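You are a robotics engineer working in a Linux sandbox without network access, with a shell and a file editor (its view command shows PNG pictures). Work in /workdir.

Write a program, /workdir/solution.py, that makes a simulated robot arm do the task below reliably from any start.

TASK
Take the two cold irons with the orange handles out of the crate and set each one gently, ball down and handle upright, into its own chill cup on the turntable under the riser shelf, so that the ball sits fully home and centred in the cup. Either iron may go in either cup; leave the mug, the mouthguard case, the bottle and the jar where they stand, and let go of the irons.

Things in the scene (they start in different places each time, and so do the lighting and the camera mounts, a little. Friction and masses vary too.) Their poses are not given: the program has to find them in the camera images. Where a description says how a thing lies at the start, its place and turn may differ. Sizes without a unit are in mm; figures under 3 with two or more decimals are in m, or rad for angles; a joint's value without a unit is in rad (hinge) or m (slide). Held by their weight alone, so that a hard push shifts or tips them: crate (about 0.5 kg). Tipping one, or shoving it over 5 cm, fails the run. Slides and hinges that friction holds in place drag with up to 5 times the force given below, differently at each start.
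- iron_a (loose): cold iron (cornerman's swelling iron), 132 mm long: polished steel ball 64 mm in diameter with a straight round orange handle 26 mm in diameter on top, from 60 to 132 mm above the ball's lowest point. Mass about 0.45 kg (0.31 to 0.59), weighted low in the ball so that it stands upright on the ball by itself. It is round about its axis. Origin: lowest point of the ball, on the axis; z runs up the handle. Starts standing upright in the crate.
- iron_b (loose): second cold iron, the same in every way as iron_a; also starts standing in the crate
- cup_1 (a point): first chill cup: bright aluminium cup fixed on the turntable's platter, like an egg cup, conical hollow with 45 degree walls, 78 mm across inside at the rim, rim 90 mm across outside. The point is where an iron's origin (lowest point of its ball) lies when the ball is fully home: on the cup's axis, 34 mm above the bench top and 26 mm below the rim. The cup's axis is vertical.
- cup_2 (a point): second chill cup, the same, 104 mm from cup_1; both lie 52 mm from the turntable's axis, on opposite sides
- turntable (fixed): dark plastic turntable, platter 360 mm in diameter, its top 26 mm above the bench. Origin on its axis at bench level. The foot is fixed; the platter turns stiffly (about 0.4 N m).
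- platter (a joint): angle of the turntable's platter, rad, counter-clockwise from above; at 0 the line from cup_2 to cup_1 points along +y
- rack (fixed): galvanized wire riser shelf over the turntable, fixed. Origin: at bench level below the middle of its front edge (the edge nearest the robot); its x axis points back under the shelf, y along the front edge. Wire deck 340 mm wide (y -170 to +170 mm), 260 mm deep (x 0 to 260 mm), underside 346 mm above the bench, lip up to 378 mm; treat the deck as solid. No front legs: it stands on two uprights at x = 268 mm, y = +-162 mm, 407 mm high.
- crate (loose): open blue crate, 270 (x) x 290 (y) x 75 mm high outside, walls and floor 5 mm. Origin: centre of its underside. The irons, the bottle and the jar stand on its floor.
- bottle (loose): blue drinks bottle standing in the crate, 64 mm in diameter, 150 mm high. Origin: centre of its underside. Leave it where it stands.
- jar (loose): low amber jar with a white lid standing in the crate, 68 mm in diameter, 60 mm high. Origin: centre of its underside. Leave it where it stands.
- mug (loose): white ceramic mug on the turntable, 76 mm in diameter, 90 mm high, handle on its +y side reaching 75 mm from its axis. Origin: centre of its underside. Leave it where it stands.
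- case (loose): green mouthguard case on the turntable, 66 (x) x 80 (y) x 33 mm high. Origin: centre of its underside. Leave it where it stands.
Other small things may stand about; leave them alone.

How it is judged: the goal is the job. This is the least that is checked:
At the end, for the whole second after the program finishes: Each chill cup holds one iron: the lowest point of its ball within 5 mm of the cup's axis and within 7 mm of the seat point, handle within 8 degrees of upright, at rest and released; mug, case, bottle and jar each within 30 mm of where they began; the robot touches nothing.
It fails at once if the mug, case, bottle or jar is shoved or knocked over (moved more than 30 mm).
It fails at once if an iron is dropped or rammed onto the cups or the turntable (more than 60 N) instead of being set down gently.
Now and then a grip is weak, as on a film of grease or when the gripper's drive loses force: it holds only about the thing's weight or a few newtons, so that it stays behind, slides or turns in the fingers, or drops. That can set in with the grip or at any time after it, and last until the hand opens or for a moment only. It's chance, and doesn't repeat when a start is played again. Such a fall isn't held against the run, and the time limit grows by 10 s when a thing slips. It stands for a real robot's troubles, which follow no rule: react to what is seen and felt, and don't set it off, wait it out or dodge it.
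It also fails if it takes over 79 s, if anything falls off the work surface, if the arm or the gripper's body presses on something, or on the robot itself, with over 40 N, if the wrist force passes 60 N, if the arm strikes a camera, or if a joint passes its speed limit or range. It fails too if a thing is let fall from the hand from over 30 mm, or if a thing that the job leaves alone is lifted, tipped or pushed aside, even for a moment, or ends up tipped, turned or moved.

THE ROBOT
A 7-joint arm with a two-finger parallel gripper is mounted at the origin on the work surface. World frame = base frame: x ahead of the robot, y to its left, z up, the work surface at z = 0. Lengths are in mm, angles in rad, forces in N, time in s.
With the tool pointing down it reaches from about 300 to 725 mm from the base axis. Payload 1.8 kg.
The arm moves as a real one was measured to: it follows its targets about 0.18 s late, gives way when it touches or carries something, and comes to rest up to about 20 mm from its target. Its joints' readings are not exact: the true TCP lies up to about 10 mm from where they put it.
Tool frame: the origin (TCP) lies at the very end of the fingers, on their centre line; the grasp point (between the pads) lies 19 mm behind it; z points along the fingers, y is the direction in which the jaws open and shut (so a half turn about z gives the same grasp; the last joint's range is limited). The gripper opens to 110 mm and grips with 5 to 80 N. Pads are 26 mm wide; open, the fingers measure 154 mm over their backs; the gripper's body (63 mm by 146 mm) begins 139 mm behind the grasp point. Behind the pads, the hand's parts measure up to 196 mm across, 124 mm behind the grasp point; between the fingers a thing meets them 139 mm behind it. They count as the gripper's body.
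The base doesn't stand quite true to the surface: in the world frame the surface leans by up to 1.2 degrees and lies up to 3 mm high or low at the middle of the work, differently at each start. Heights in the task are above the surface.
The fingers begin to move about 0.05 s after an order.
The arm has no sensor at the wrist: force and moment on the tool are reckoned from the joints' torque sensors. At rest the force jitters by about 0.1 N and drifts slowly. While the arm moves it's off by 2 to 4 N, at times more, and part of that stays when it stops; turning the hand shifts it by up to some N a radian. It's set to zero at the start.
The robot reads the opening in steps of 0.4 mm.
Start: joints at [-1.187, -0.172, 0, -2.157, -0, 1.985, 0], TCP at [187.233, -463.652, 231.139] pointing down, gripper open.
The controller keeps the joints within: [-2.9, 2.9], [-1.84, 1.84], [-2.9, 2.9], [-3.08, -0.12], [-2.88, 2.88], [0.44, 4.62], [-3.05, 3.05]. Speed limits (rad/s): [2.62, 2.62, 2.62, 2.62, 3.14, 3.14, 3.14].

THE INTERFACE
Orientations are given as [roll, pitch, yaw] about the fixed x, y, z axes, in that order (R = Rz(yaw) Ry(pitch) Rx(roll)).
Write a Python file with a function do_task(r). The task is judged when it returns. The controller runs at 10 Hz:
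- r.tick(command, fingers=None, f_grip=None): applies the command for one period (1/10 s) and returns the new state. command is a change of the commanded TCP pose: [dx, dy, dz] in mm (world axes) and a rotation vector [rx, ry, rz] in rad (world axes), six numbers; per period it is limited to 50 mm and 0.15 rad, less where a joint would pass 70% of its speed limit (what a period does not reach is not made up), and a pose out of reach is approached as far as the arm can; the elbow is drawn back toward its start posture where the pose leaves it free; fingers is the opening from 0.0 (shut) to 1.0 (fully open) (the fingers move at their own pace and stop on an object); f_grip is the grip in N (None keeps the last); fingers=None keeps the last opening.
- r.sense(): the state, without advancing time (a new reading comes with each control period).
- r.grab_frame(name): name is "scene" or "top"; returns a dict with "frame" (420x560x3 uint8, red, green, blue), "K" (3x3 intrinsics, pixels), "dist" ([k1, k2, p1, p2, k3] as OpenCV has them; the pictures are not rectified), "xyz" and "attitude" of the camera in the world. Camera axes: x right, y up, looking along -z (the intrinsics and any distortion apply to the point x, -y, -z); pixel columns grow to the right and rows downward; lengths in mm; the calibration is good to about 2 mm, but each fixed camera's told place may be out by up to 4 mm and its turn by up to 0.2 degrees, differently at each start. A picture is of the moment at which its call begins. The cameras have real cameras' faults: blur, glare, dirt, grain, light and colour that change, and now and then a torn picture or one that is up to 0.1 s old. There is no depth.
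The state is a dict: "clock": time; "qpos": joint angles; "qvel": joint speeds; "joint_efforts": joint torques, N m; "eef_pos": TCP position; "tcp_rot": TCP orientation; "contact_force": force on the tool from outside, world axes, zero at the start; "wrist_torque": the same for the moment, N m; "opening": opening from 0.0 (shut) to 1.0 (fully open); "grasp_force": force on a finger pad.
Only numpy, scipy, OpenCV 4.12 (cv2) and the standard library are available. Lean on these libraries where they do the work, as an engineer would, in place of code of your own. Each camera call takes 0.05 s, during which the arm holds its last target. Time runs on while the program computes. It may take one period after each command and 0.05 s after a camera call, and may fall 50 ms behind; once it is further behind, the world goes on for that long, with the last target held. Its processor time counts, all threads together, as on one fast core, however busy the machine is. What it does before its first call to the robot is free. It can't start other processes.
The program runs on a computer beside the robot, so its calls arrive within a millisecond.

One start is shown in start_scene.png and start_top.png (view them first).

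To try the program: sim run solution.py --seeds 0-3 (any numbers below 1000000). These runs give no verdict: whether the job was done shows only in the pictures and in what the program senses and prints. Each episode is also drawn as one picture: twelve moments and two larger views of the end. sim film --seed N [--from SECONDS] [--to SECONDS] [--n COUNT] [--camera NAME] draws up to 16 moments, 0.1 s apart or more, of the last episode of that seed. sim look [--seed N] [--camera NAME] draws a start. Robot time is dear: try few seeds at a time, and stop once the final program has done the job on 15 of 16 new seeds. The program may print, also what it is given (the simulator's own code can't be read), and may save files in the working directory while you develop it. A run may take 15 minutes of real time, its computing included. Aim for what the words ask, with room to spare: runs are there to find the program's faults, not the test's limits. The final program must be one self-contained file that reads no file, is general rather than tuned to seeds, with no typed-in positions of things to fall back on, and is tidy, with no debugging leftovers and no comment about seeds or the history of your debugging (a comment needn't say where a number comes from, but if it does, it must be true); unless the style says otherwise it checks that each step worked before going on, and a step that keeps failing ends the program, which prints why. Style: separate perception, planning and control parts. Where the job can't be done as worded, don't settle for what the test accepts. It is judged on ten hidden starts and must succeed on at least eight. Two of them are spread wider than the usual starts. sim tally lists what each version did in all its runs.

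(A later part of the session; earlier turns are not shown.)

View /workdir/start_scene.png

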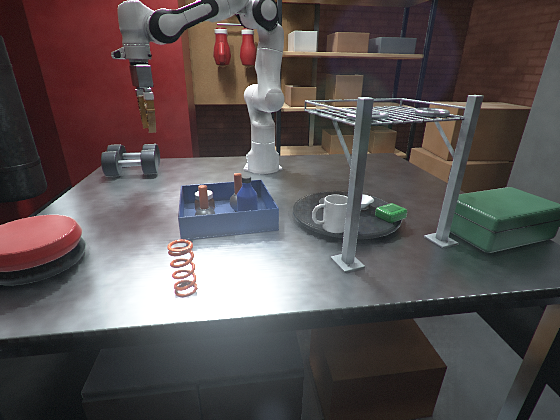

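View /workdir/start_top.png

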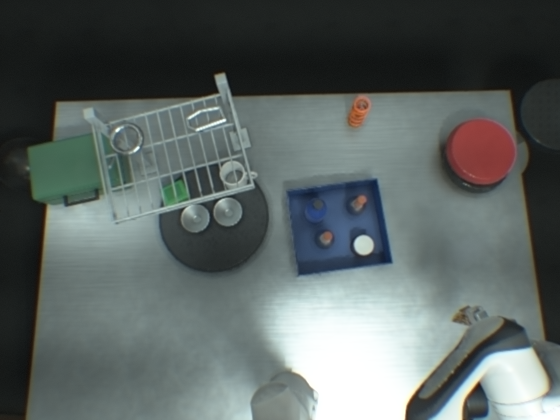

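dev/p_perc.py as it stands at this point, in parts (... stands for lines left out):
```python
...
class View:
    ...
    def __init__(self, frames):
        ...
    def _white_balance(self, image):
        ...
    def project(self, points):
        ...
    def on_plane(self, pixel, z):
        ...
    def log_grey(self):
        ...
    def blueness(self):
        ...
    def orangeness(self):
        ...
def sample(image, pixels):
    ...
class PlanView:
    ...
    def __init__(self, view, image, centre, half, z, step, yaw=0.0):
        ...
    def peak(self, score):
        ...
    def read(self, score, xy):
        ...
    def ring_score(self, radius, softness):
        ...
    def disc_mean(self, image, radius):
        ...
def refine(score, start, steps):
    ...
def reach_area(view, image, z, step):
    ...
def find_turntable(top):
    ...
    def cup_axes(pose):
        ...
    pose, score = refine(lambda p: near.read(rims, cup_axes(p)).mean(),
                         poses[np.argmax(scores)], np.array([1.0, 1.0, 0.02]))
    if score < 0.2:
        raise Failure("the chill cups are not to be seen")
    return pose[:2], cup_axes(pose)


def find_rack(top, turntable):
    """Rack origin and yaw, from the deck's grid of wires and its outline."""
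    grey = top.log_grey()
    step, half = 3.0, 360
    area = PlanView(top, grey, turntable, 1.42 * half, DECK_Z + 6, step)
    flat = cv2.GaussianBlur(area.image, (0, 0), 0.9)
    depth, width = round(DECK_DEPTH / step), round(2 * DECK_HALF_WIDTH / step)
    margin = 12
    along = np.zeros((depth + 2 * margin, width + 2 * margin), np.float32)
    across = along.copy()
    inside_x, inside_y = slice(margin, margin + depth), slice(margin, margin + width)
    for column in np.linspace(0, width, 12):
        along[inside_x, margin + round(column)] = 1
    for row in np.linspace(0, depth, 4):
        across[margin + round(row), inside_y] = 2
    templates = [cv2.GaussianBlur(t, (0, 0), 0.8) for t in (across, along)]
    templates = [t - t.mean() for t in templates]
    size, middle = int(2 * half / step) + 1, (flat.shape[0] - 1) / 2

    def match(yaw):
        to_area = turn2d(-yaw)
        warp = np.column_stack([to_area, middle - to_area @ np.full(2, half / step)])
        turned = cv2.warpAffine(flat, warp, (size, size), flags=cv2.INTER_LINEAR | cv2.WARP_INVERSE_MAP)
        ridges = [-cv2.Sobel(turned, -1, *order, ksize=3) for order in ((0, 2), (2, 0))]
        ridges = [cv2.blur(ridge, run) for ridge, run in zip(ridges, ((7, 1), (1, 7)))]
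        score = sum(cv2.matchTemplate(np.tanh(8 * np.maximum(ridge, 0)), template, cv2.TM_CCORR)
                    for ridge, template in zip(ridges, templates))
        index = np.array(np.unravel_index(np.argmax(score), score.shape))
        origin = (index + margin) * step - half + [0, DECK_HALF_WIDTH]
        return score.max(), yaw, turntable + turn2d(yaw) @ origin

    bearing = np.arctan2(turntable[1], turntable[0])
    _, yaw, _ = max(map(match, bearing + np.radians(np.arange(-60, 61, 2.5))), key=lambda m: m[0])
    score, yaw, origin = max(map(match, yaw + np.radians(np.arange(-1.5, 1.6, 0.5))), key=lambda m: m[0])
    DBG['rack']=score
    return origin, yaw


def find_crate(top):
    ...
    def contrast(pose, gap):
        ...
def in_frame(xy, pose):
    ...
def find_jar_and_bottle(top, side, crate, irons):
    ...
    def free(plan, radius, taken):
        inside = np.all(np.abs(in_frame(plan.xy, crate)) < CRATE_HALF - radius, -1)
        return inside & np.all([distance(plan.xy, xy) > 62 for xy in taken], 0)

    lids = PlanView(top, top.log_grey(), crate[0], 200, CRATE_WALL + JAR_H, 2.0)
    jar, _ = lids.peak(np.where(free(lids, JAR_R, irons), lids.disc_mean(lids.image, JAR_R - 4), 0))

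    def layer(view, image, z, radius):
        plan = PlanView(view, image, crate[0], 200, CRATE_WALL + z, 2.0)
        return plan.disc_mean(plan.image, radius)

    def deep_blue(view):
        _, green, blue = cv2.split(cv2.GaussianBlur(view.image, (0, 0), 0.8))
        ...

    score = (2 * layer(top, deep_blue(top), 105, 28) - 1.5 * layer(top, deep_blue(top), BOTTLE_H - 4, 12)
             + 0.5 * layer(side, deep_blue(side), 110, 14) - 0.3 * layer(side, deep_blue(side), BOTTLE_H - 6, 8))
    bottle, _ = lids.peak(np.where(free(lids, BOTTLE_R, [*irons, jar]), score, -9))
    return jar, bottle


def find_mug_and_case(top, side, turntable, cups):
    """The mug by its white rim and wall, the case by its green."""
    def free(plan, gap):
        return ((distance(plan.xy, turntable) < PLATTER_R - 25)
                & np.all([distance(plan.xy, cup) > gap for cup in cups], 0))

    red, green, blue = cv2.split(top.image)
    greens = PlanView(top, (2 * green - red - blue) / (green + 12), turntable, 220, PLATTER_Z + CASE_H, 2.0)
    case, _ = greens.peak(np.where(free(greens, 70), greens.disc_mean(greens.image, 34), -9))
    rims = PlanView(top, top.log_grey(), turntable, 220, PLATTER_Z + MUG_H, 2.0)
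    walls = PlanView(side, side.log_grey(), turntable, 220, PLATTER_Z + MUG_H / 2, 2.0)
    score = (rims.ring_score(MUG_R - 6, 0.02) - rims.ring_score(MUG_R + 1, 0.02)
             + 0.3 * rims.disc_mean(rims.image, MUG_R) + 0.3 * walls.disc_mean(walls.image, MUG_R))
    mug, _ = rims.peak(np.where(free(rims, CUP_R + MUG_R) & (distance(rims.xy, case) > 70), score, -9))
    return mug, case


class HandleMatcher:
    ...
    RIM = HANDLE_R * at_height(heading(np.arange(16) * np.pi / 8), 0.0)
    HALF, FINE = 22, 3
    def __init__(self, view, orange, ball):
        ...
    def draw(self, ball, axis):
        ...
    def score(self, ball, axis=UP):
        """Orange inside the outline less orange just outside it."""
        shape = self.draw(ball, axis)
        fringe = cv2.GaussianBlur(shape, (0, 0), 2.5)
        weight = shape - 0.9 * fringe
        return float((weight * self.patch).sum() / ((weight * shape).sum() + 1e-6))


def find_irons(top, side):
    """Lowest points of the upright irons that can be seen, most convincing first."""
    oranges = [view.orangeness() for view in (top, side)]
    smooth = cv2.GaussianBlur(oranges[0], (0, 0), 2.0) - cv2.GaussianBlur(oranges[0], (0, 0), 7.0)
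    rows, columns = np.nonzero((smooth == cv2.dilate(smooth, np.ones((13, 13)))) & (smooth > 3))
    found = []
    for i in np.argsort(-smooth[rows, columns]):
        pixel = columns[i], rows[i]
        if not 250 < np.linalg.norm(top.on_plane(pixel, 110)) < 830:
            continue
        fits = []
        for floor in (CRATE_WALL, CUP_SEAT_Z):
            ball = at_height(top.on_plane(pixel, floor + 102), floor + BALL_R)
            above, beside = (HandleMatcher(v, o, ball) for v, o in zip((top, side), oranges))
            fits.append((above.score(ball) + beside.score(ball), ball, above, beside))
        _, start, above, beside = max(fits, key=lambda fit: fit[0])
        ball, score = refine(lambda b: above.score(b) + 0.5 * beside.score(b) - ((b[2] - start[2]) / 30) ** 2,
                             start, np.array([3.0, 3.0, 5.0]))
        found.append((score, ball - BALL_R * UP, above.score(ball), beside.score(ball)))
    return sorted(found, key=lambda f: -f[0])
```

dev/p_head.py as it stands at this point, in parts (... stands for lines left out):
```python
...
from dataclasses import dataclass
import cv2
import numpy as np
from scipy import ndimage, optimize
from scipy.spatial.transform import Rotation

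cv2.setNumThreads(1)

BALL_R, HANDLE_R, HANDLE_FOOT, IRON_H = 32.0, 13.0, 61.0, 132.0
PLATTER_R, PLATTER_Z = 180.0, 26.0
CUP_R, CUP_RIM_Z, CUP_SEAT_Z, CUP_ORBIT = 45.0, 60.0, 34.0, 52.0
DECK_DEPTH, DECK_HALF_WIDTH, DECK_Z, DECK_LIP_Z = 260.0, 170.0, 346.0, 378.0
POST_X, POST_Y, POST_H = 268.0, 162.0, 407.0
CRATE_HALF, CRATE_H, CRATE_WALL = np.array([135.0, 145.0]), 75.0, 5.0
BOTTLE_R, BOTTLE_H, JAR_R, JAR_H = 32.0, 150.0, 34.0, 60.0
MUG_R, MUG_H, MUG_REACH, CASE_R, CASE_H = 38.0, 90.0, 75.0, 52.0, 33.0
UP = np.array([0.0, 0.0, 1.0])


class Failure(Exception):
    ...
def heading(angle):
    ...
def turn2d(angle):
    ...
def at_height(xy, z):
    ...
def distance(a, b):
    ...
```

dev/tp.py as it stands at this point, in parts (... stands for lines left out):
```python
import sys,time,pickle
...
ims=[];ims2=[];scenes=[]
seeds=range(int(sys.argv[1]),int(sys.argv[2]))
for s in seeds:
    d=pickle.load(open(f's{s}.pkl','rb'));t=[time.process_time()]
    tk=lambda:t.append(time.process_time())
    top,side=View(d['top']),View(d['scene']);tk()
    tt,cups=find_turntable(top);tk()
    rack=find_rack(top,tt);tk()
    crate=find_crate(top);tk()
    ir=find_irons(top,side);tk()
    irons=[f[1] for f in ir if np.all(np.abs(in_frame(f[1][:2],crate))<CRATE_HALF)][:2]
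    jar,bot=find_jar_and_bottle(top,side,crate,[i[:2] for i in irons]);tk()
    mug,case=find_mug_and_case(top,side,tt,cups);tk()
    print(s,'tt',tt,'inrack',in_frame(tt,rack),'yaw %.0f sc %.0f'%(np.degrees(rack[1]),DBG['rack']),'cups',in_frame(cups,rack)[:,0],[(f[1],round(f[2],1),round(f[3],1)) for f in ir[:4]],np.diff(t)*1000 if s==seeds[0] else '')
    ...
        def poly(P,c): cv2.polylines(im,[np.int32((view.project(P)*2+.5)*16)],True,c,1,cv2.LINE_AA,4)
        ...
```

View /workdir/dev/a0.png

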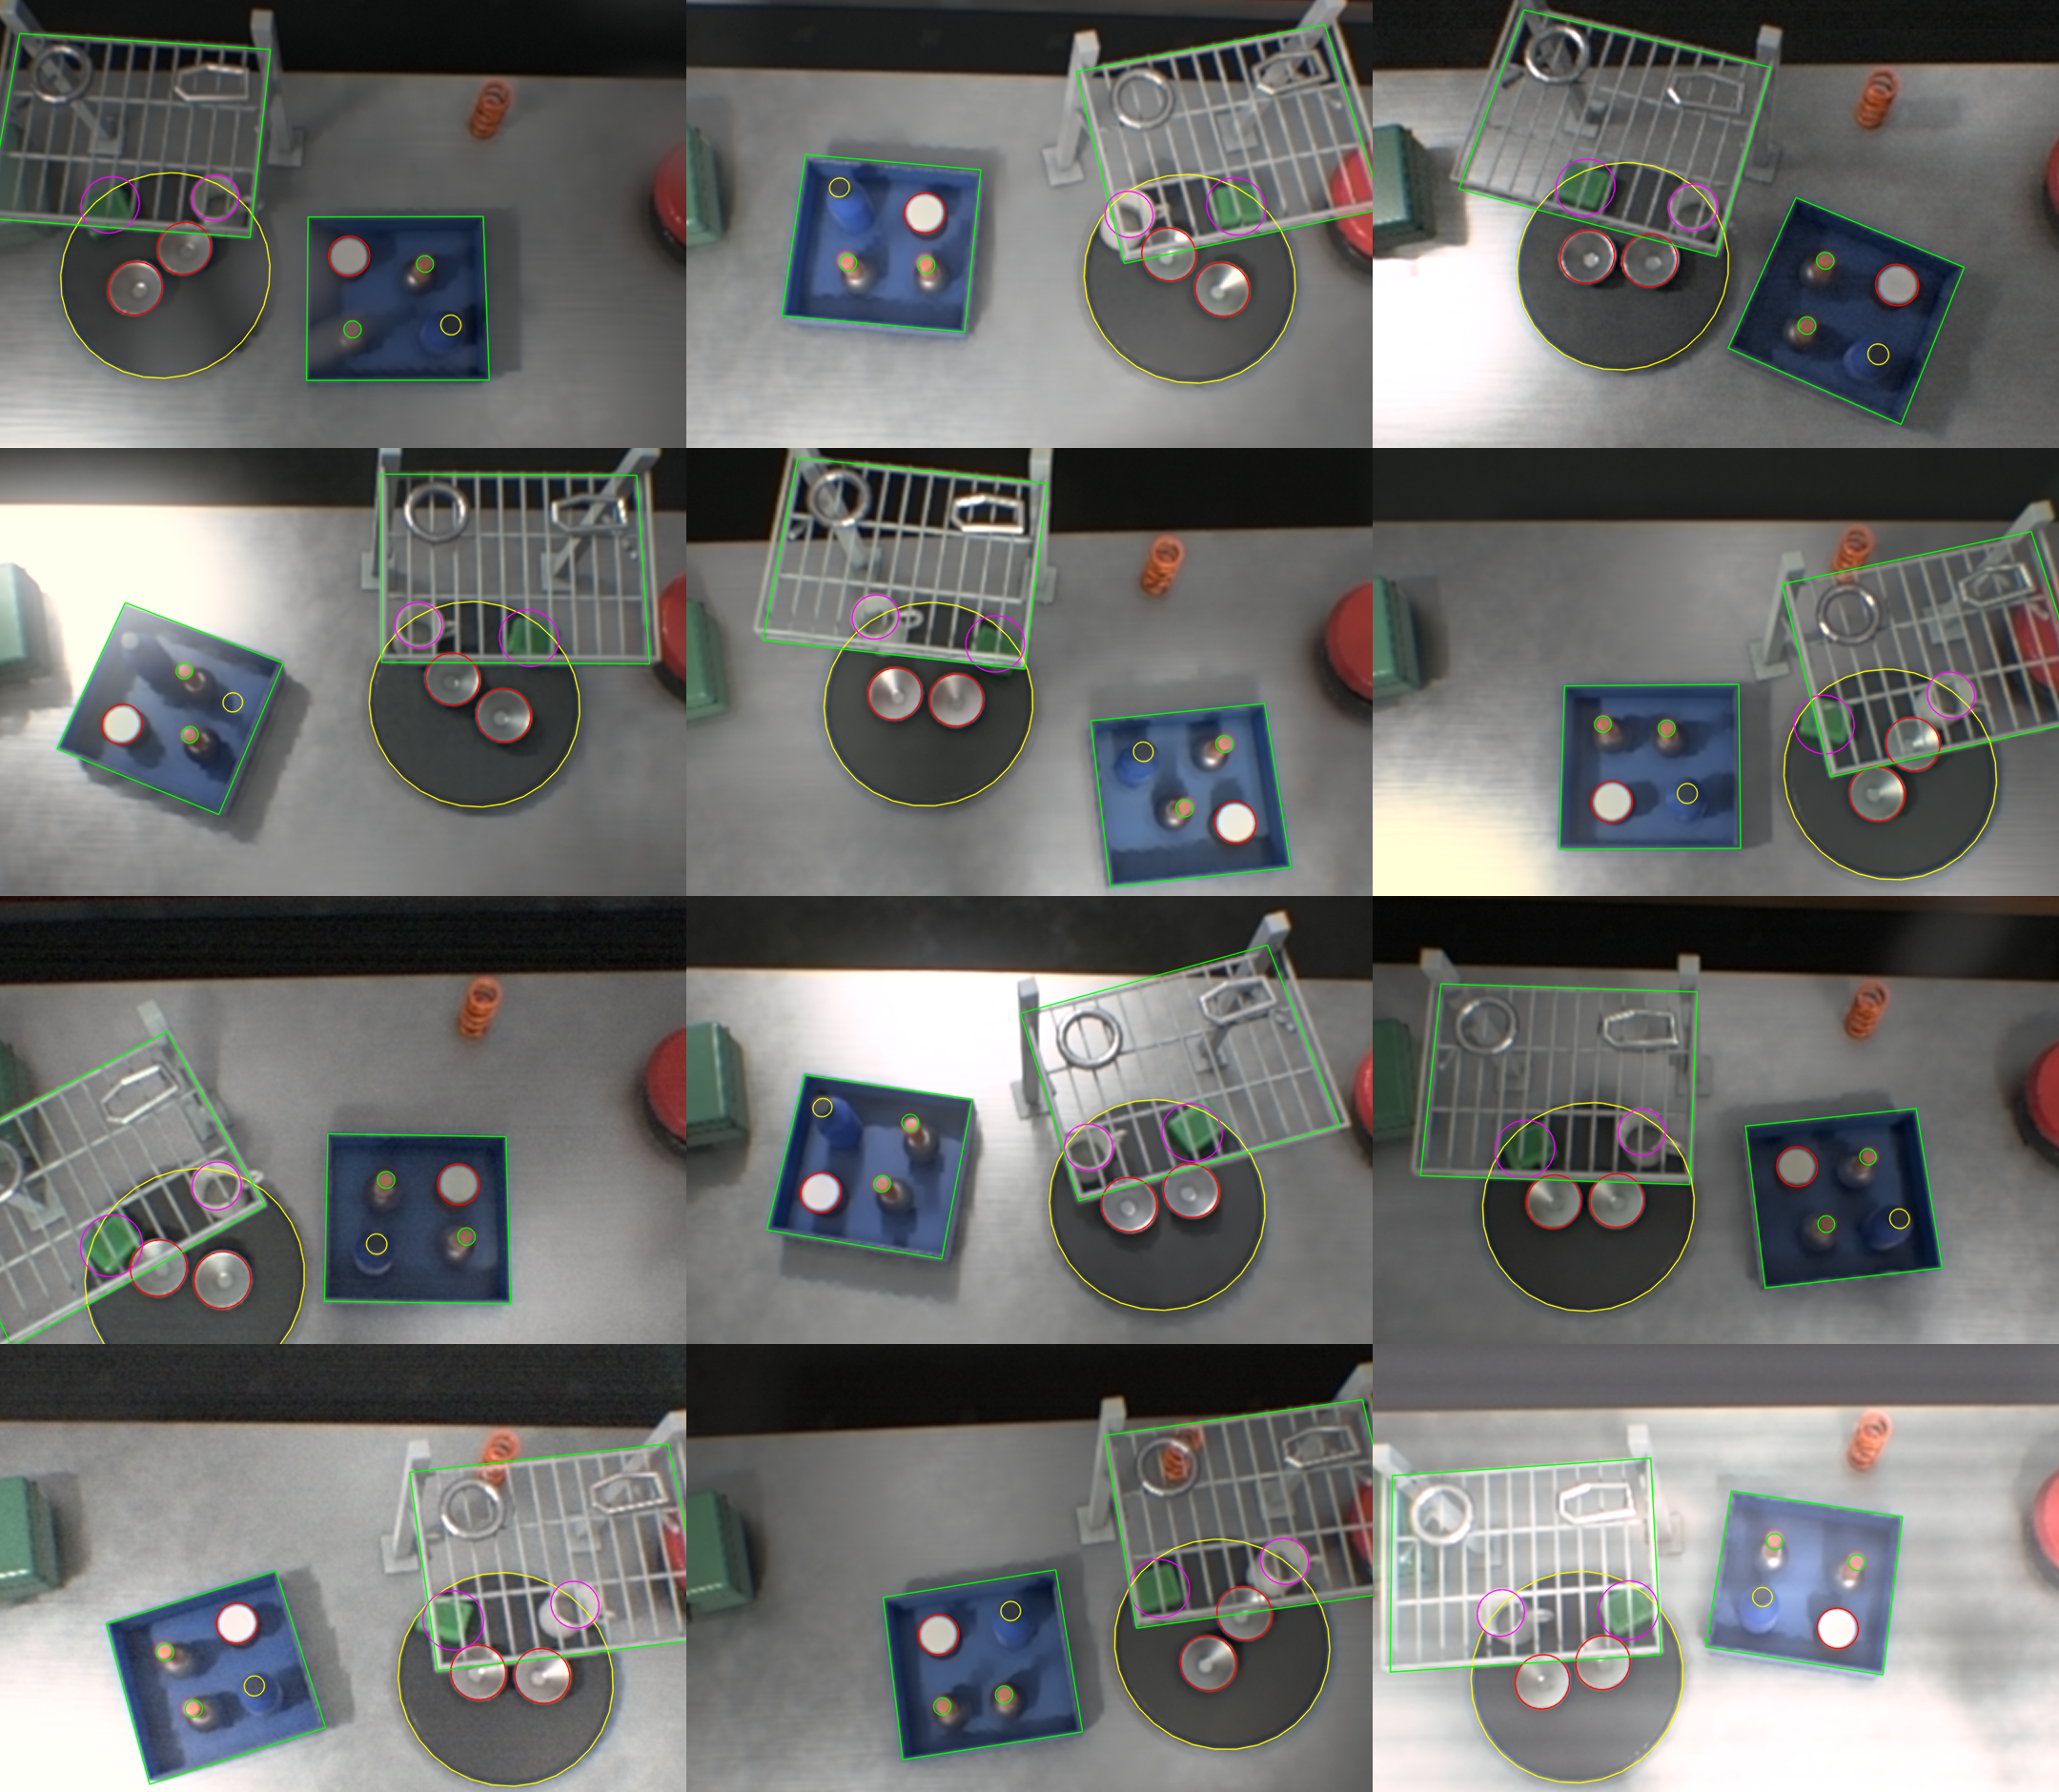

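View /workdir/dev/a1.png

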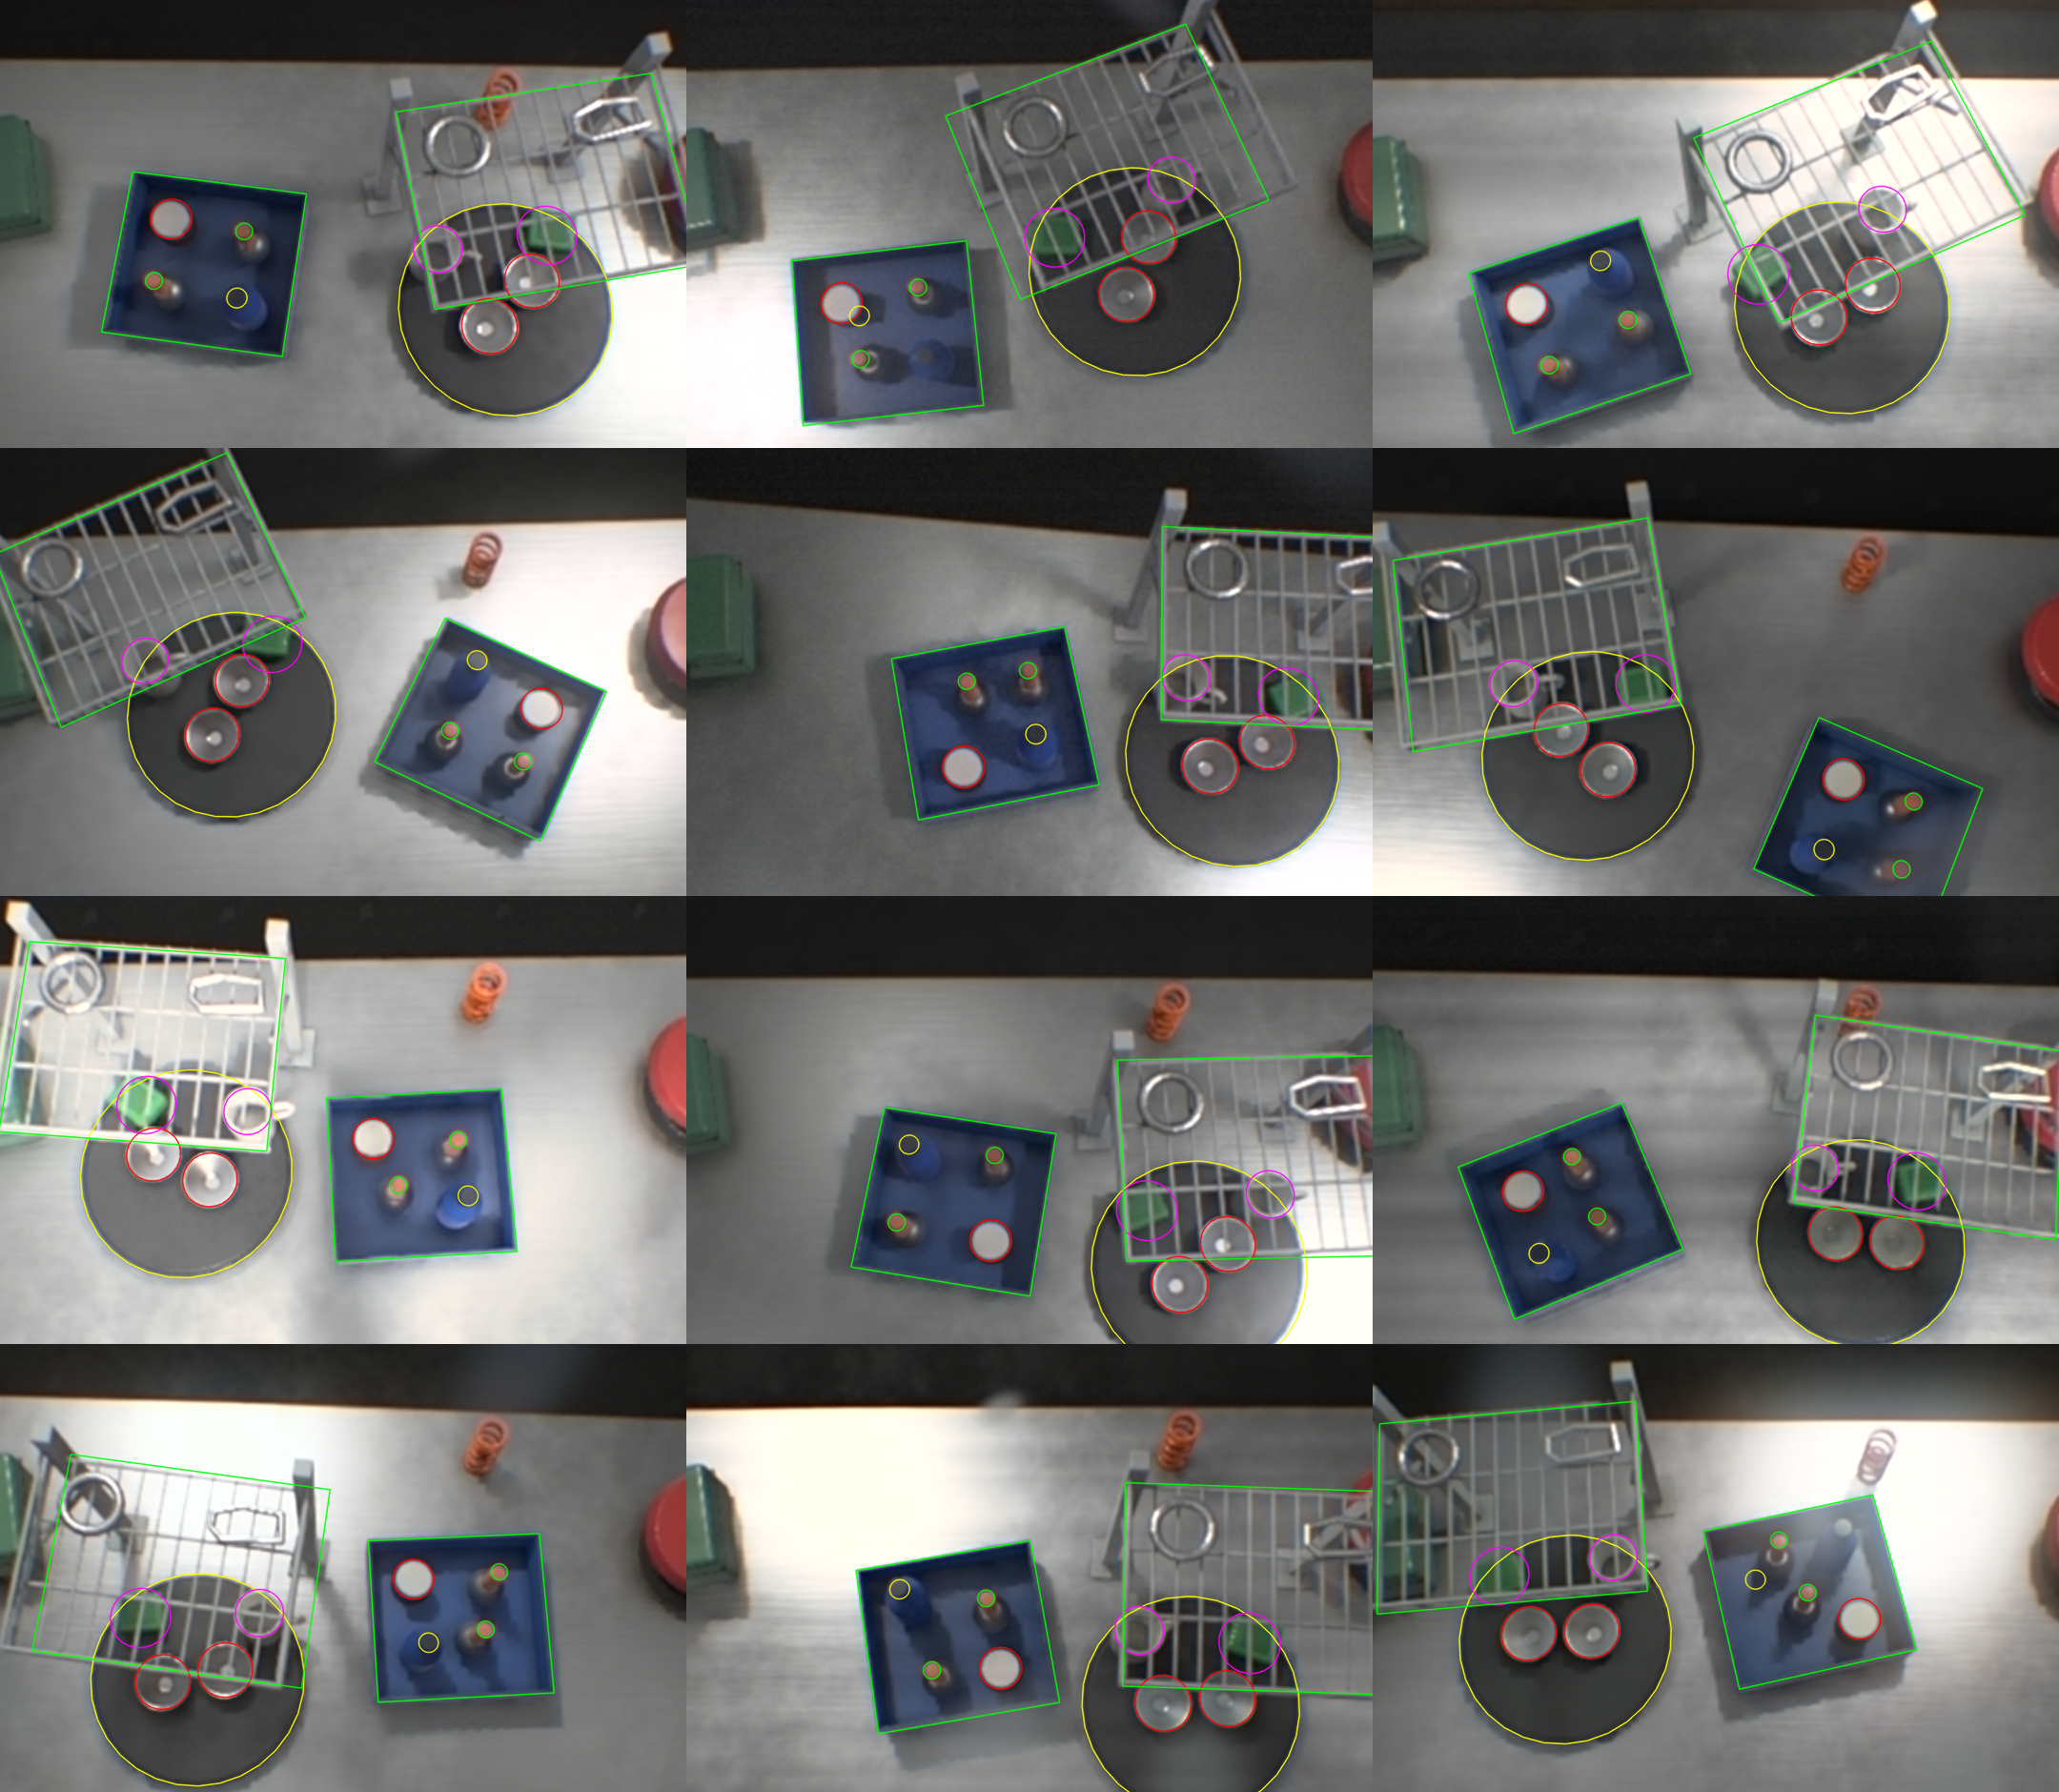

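```bash
cd /workdir/dev; cat > t2.py <<'E'
import sys,time,pickle
DBG={}
exec(open('p_head.py').read()+open('p_perc.py').read())
rows=[]
for s in (3,13,23,11,16,7):
    d=pickle.load(open(f's{s}.pkl','rb'));top,side=View(d['top']),View(d['scene']);c=find_crate(top);row=[]
    for v in (top,side):
        p=v.project(at_height(c[0],80));im=cv2.getRectSubPix(v.image,(130,100),tuple(p))
        r,g,b=cv2.split(cv2.GaussianBlur(im,(0,0),.8))
        f=(b-g)/(b+g+12);h=(b-g)/(np.abs(b-r)+10)
        for x in (np.clip(im[...,::-1],0,255),np.dstack([np.clip(f*450,0,255)]*3)):
            row.append(cv2.resize(x.astype(np.uint8),None,fx=3,fy=3,interpolation=cv2.INTER_CUBIC))
    rows.append(np.hstack(row))
cv2.imwrite('a.png',np.vstack(rows))
E
python3 t2.py
```

View /workdir/dev/a.png

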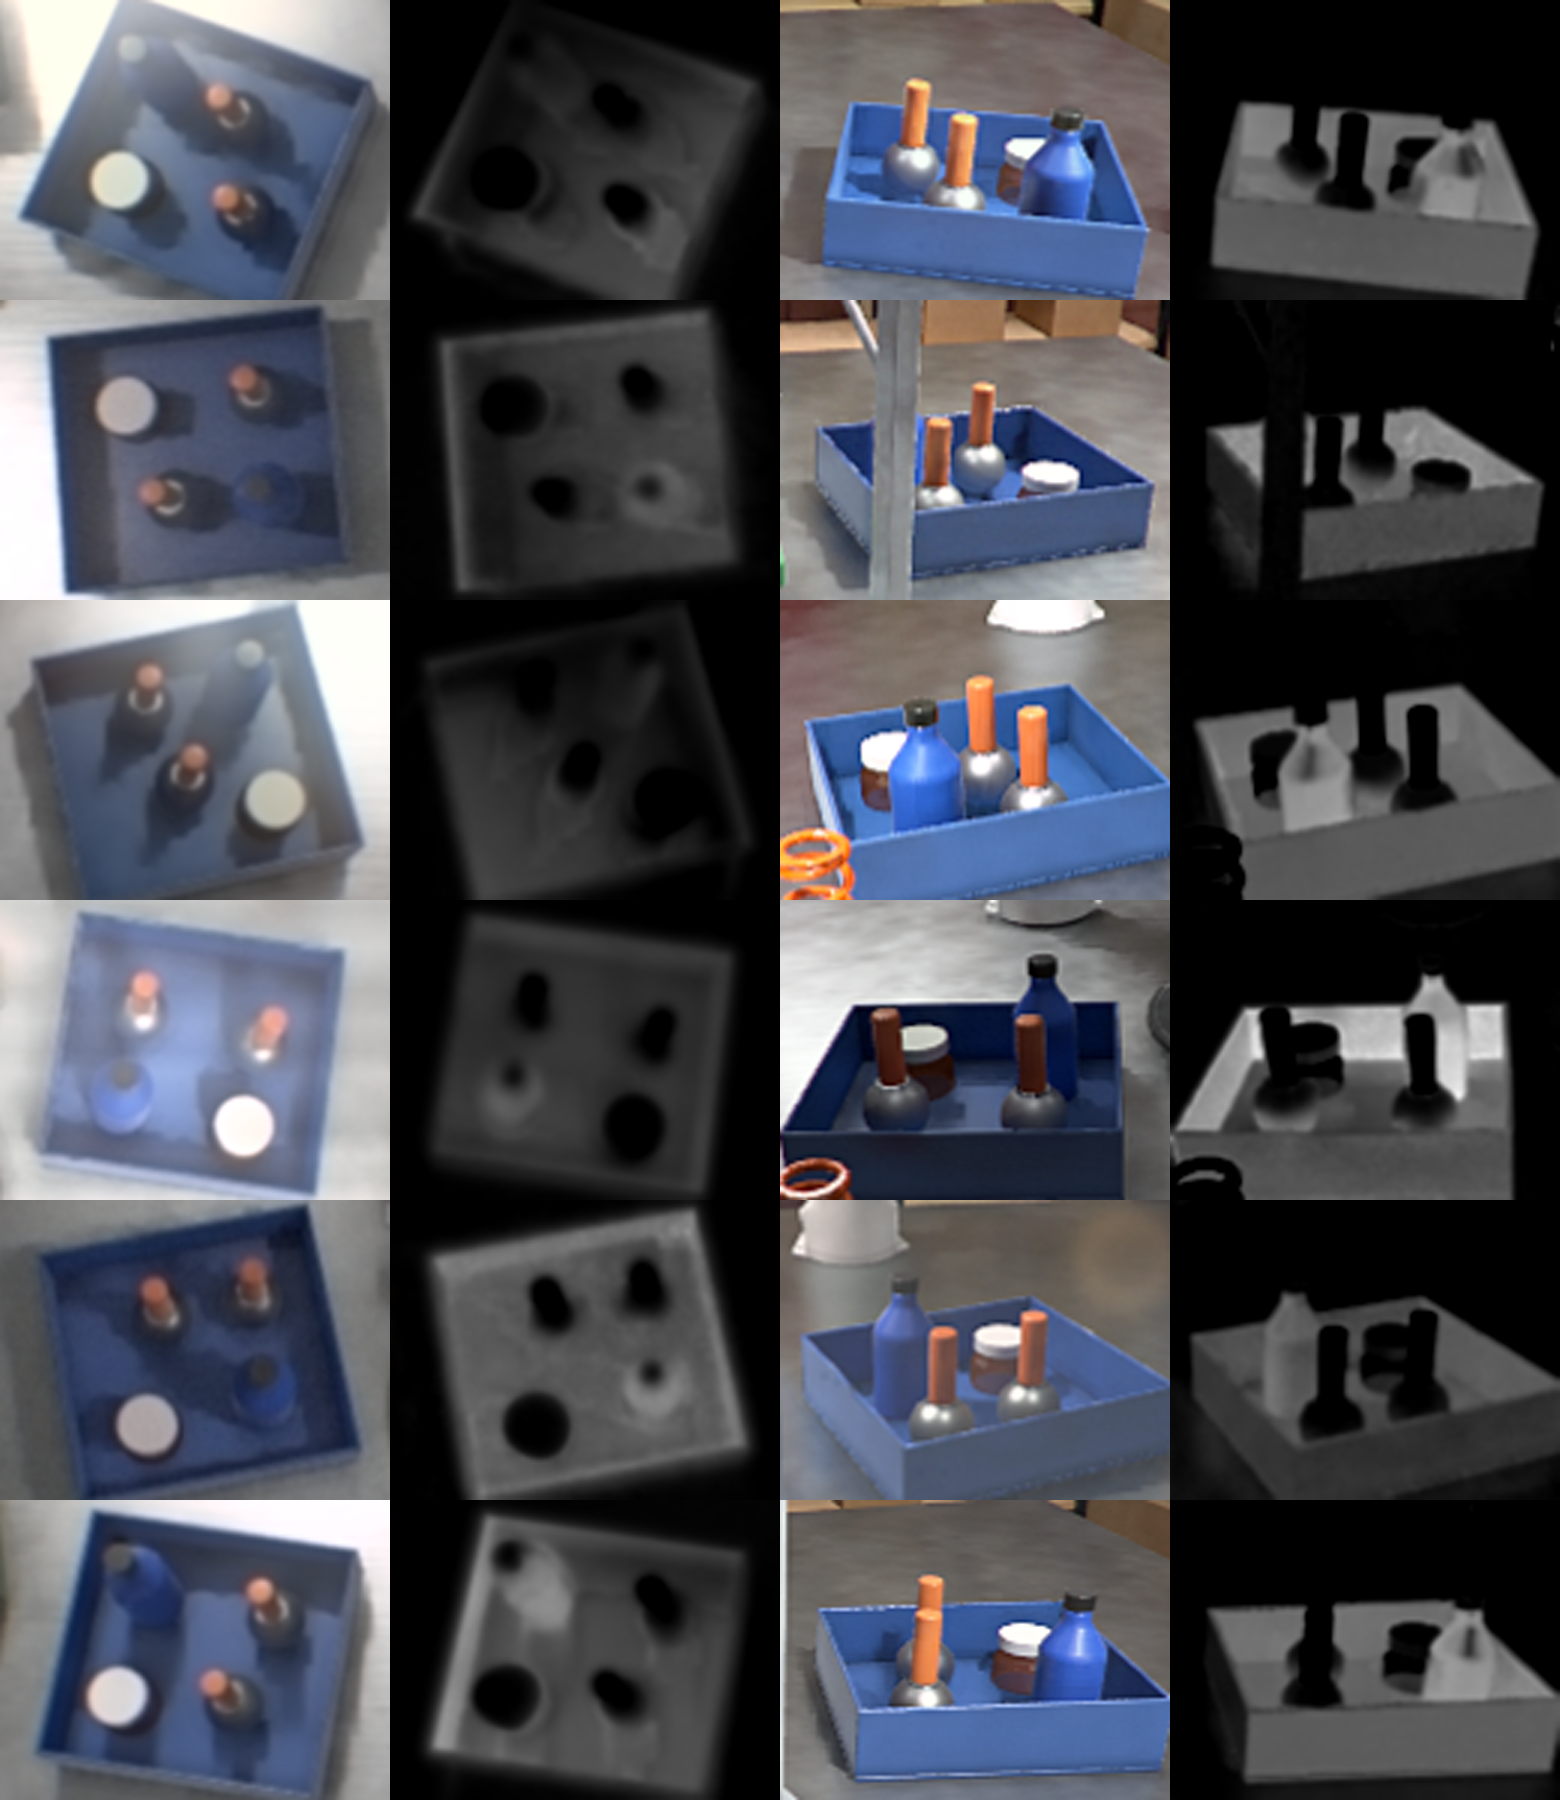

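```bash
cd /workdir/dev; python3 - <<'E'
s=open('p_perc.py').read()
a=s.index("    def layer(view");b=s.index("def find_mug_and_case")
s=s[:a]+'''    def layer(view, z):
        _, green, blue = cv2.split(view.image)
        return PlanView(view, (blue - green) / (blue + green + 12), crate[0], 200, CRATE_WALL + z, 2.0)

    caps, shoulders, flanks = layer(top, BOTTLE_H - 3), layer(top, 100), layer(side, 110)
    score = (caps.ring_score(14, 0.002) + 2 * shoulders.disc_mean(shoulders.image, 30)
             + 0.7 * flanks.disc_mean(flanks.image, 14))
    others = [at_height(jar, JAR_H), *(at_height(xy, z) for xy in irons for z in (50, 90, 130))]
    covered = [distance(caps.xy, top.on_plane(top.project(p), BOTTLE_H)) < 28 for p in others]
    allowed = free(caps, BOTTLE_R, [*irons, jar]) & ~np.any(covered, 0)
    bottle, _ = caps.peak(np.where(allowed, score, -9))
    return jar, bottle


'''+s[b:]
s=s.replace('''def find_rack(top, turntable):
    """Rack origin and yaw, from the deck's grid of wires and its outline."""''','''def find_rack(top, side, turntable):
    """Rack origin and yaw: the deck's grid of wires from above, then its uprights from the side."""''')
s=s.replace('''    score, yaw, origin = max(map(match, yaw + np.radians(np.arange(-1.5, 1.6, 0.5))), key=lambda m: m[0])
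    DBG['rack']=score
    return origin, yaw
''','''    _, yaw, origin = max(map(match, yaw + np.radians(np.arange(-1.5, 1.6, 0.5))), key=lambda m: m[0])

    edges = np.tanh(0.5 * cv2.Sobel(side.log_grey(), -1, 1, 0)) ** 2
    shifts = np.arange(-50, 51, 2.0)
    left = heading(yaw + np.pi / 2)
    support = np.zeros(len(shifts))
    for y in (-POST_Y, POST_Y):
        post = origin + turn2d(yaw) @ [POST_X, y] + shifts[:, None] * left
        sight = np.arctan2(*(post[len(shifts) // 2] - side.origin[:2])[::-1])
        half_width = POST_HALF * np.abs(heading(sight - yaw)).sum()
        for sign in (-1, 1):
            edge = post + sign * half_width * heading(sight + np.pi / 2)
            points = at_height(np.repeat(edge[:, None], 40, 1), np.linspace(30, POST_H - 10, 40))
            support += ndimage.maximum_filter1d(sample(edges, side.project(points)).mean(1), 3)
    DBG['rack']=shifts[np.argmax(support)]
    return origin + shifts[np.argmax(support)] * left, yaw
''')
s=s.replace('''        if not 250 < np.linalg.norm(top.on_plane(pixel, 110)) < 830:
            continue''','''        xy = top.on_plane(pixel, 110)
        if xy[0] < 150 or not 250 < np.linalg.norm(xy) < 850 or abs(xy[1]) > 650:
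            continue''')
s=s.replace("((weight * shape).sum() + 1e-6)","max((weight * shape).sum(), 10.0)")
open('p_perc.py','w').write(s)
s=open('p_head.py').read().replace("POST_X, POST_Y, POST_H = 268.0, 162.0, 407.0","POST_X, POST_Y, POST_H, POST_HALF = 268.0, 162.0, 407.0, 12.0")
open('p_head.py','w').write(s)
s=open('tp.py').read().replace("find_rack(top,tt)","find_rack(top,side,tt)").replace("ir[:4]","ir[2:4]")
s=s.replace("        L.append(","""        for y in (-162,162): poly(at_height(np.tile(rack[0]+turn2d(rack[1])@[268,y],(2,1)),np.array([0,407])),(0,0,255))
        L.append(""")
open('tp.py','w').write(s)
E
python3 tp.py 0 24 | sed 's/array//g'
```

View /workdir/dev/b1.png

```text
0 tt [600. 301.] inrack [15. 28.] yaw -4 sc -6 cups [-22.  52.] [(([207., 455.,  39.]), 1.6, 0.9), (([ 234., -513.,    6.]), 1.1, 0.8)] [ 13.  26. 256.  64. 158.  33.  49.]
1 tt [ 607. -285.] inrack [18.  8.] yaw 13 sc -10 cups [ 56. -20.] [(([ 687., -575.,   -5.]), 2.9, 2.7), (([ 584., -330.,   32.]), 1.8, 0.4)] 
2 tt [612. 180.] inrack [24. 20.] yaw -16 sc -4 cups [14. 34.] [(([584., 570.,  27.]), 1.3, 1.1), (([603., 487.,   3.]), 1.1, 1.3)] 
3 tt [ 618. -231.] inrack [27. -4.] yaw 0 sc 2 cups [58. -4.] [(([669., 435.,   4.]), 1.4, 0.9), (([700., 408.,  32.]), 1.3, 0.9)] 
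4 tt [661. 157.] inrack [18.  1.] yaw -8 sc 0 cups [17. 19.] [(([ 413., -343.,   -5.]), 0.9, 3.0), (([ 214., -509.,    1.]), 1.4, 0.8)] 
5 tt [ 508. -309.] inrack [21. 17.] yaw 12 sc -4 cups [-13.  55.] [(([ 235., -514.,   -0.]), 0.7, 0.9), (([ 459., -297.,   36.]), 0.2, 1.1)] 
6 tt [445. 233.] inrack [24. -2.] yaw 29 sc -12 cups [ 58. -10.] [(([ 221., -515.,    2.]), 1.5, 0.7), (([ 222., -514.,    2.]), 1.4, 0.7)] 
7 tt [ 556. -199.] inrack [24. 15.] yaw 18 sc -2 cups [27. 21.] [(([ 532., -271.,   33.]), 1.0, 1.2), (([531., 344.,  35.]), 1.3, 0.3)] 
8 tt [536. 216.] inrack [24.  6.] yaw -1 sc 4 cups [21. 27.] [(([ 240., -497.,    1.]), 1.8, 0.7), (([ 237., -507.,    4.]), 1.3, 0.9)] 
9 tt [ 521. -263.] inrack [18. 17.] yaw 8 sc -4 cups [27.  9.] [(([576., 184.,  47.]), 1.7, 4.4), (([323., 277., -10.]), 1.3, 4.1)] 
10 tt [ 552. -300.] inrack [ 18. -13.] yaw 6 sc 2 cups [-19.  55.] [(([ 232., -492.,   -1.]), 1.0, 0.5), (([ 510., -284.,   30.]), 0.5, 1.1)] 
11 tt [481. 250.] inrack [27. 22.] yaw 3 sc -24 cups [14. 40.] [(([ 529., -183.,    5.]), 2.2, -0.0), (([ 546., -170.,   34.]), 2.0, -0.0)] 
12 tt [ 535. -262.] inrack [33. -6.] yaw 10 sc 4 cups [ 2. 64.] [(([ 242., -502.,    0.]), 1.4, 1.7), (([ 246., -642.,    1.]), 0.7, 2.6)] 
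13 tt [ 598. -171.] inrack [24. -9.] yaw 21 sc -32 cups [-13.  61.] [(([ 224., -505.,    3.]), 1.6, 1.4), (([ 224., -505.,    3.]), 1.6, 1.4)] 
14 tt [ 565. -194.] inrack [21. 11.] yaw 24 sc 2 cups [15. 27.] [(([ 746., -220.,   35.]), 2.2, 0.2), (([ 657., -582.,   55.]), 2.6, 0.4)] 
15 tt [638. 186.] inrack [ 21. -13.] yaw 23 sc 2 cups [-11.  53.] [(([ 631., -595.,   40.]), 2.3, 1.4), (([ 603., -325.,   38.]), 1.4, 1.0)] 
16 tt [ 582. -324.] inrack [ 24. -15.] yaw 3 sc 4 cups [ 2. 46.] [(([ 243., -642.,   -0.]), 1.0, 1.8), (([ 244., -500.,    7.]), 1.1, 1.3)] 
17 tt [539. 215.] inrack [27. -4.] yaw 12 sc 2 cups [ 67. -13.] [(([ 225., -513.,   -5.]), 1.3, 1.4), (([ 619., -483.,    3.]), 0.6, 1.4)] 
18 tt [593. 259.] inrack [30.  2.] yaw -5 sc 2 cups [48. 12.] [(([ 225., -506.,    0.]), 2.7, 0.5), (([ 228., -492.,   38.]), 2.7, 0.5)] 
19 tt [ 454. -292.] inrack [24.  3.] yaw 1 sc 4 cups [-8. 56.] [(([484.,  71., -16.]), 0.7, 5.1), (([ 626., -512.,   39.]), 1.1, 1.9)] 
20 tt [ 493. -259.] inrack [21.  6.] yaw -7 sc 4 cups [22. 20.] [(([ 248., -492.,    5.]), 2.1, 0.3), (([ 245., -503.,    6.]), 1.4, 0.6)] 
21 tt [482. 233.] inrack [18.  3.] yaw -6 sc 16 cups [ 1. 35.] [(([ 226., -506.,    8.]), 1.5, 0.6), (([452., 196.,   3.]), 0.9, 0.1)] 
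22 tt [ 440. -264.] inrack [15. 17.] yaw -2 sc 2 cups [ 9. 21.] [(([ 226., -501.,    5.]), 1.1, 1.5), (([ 589., -523.,   30.]), 0.3, 2.4)] 
23 tt [577. 272.] inrack [27.  6.] yaw 5 sc -2 cups [29. 25.] [(([ 230., -652.,    9.]), 0.6, 2.7), (([ 235., -506.,    2.]), 1.0, 1.4)]
```

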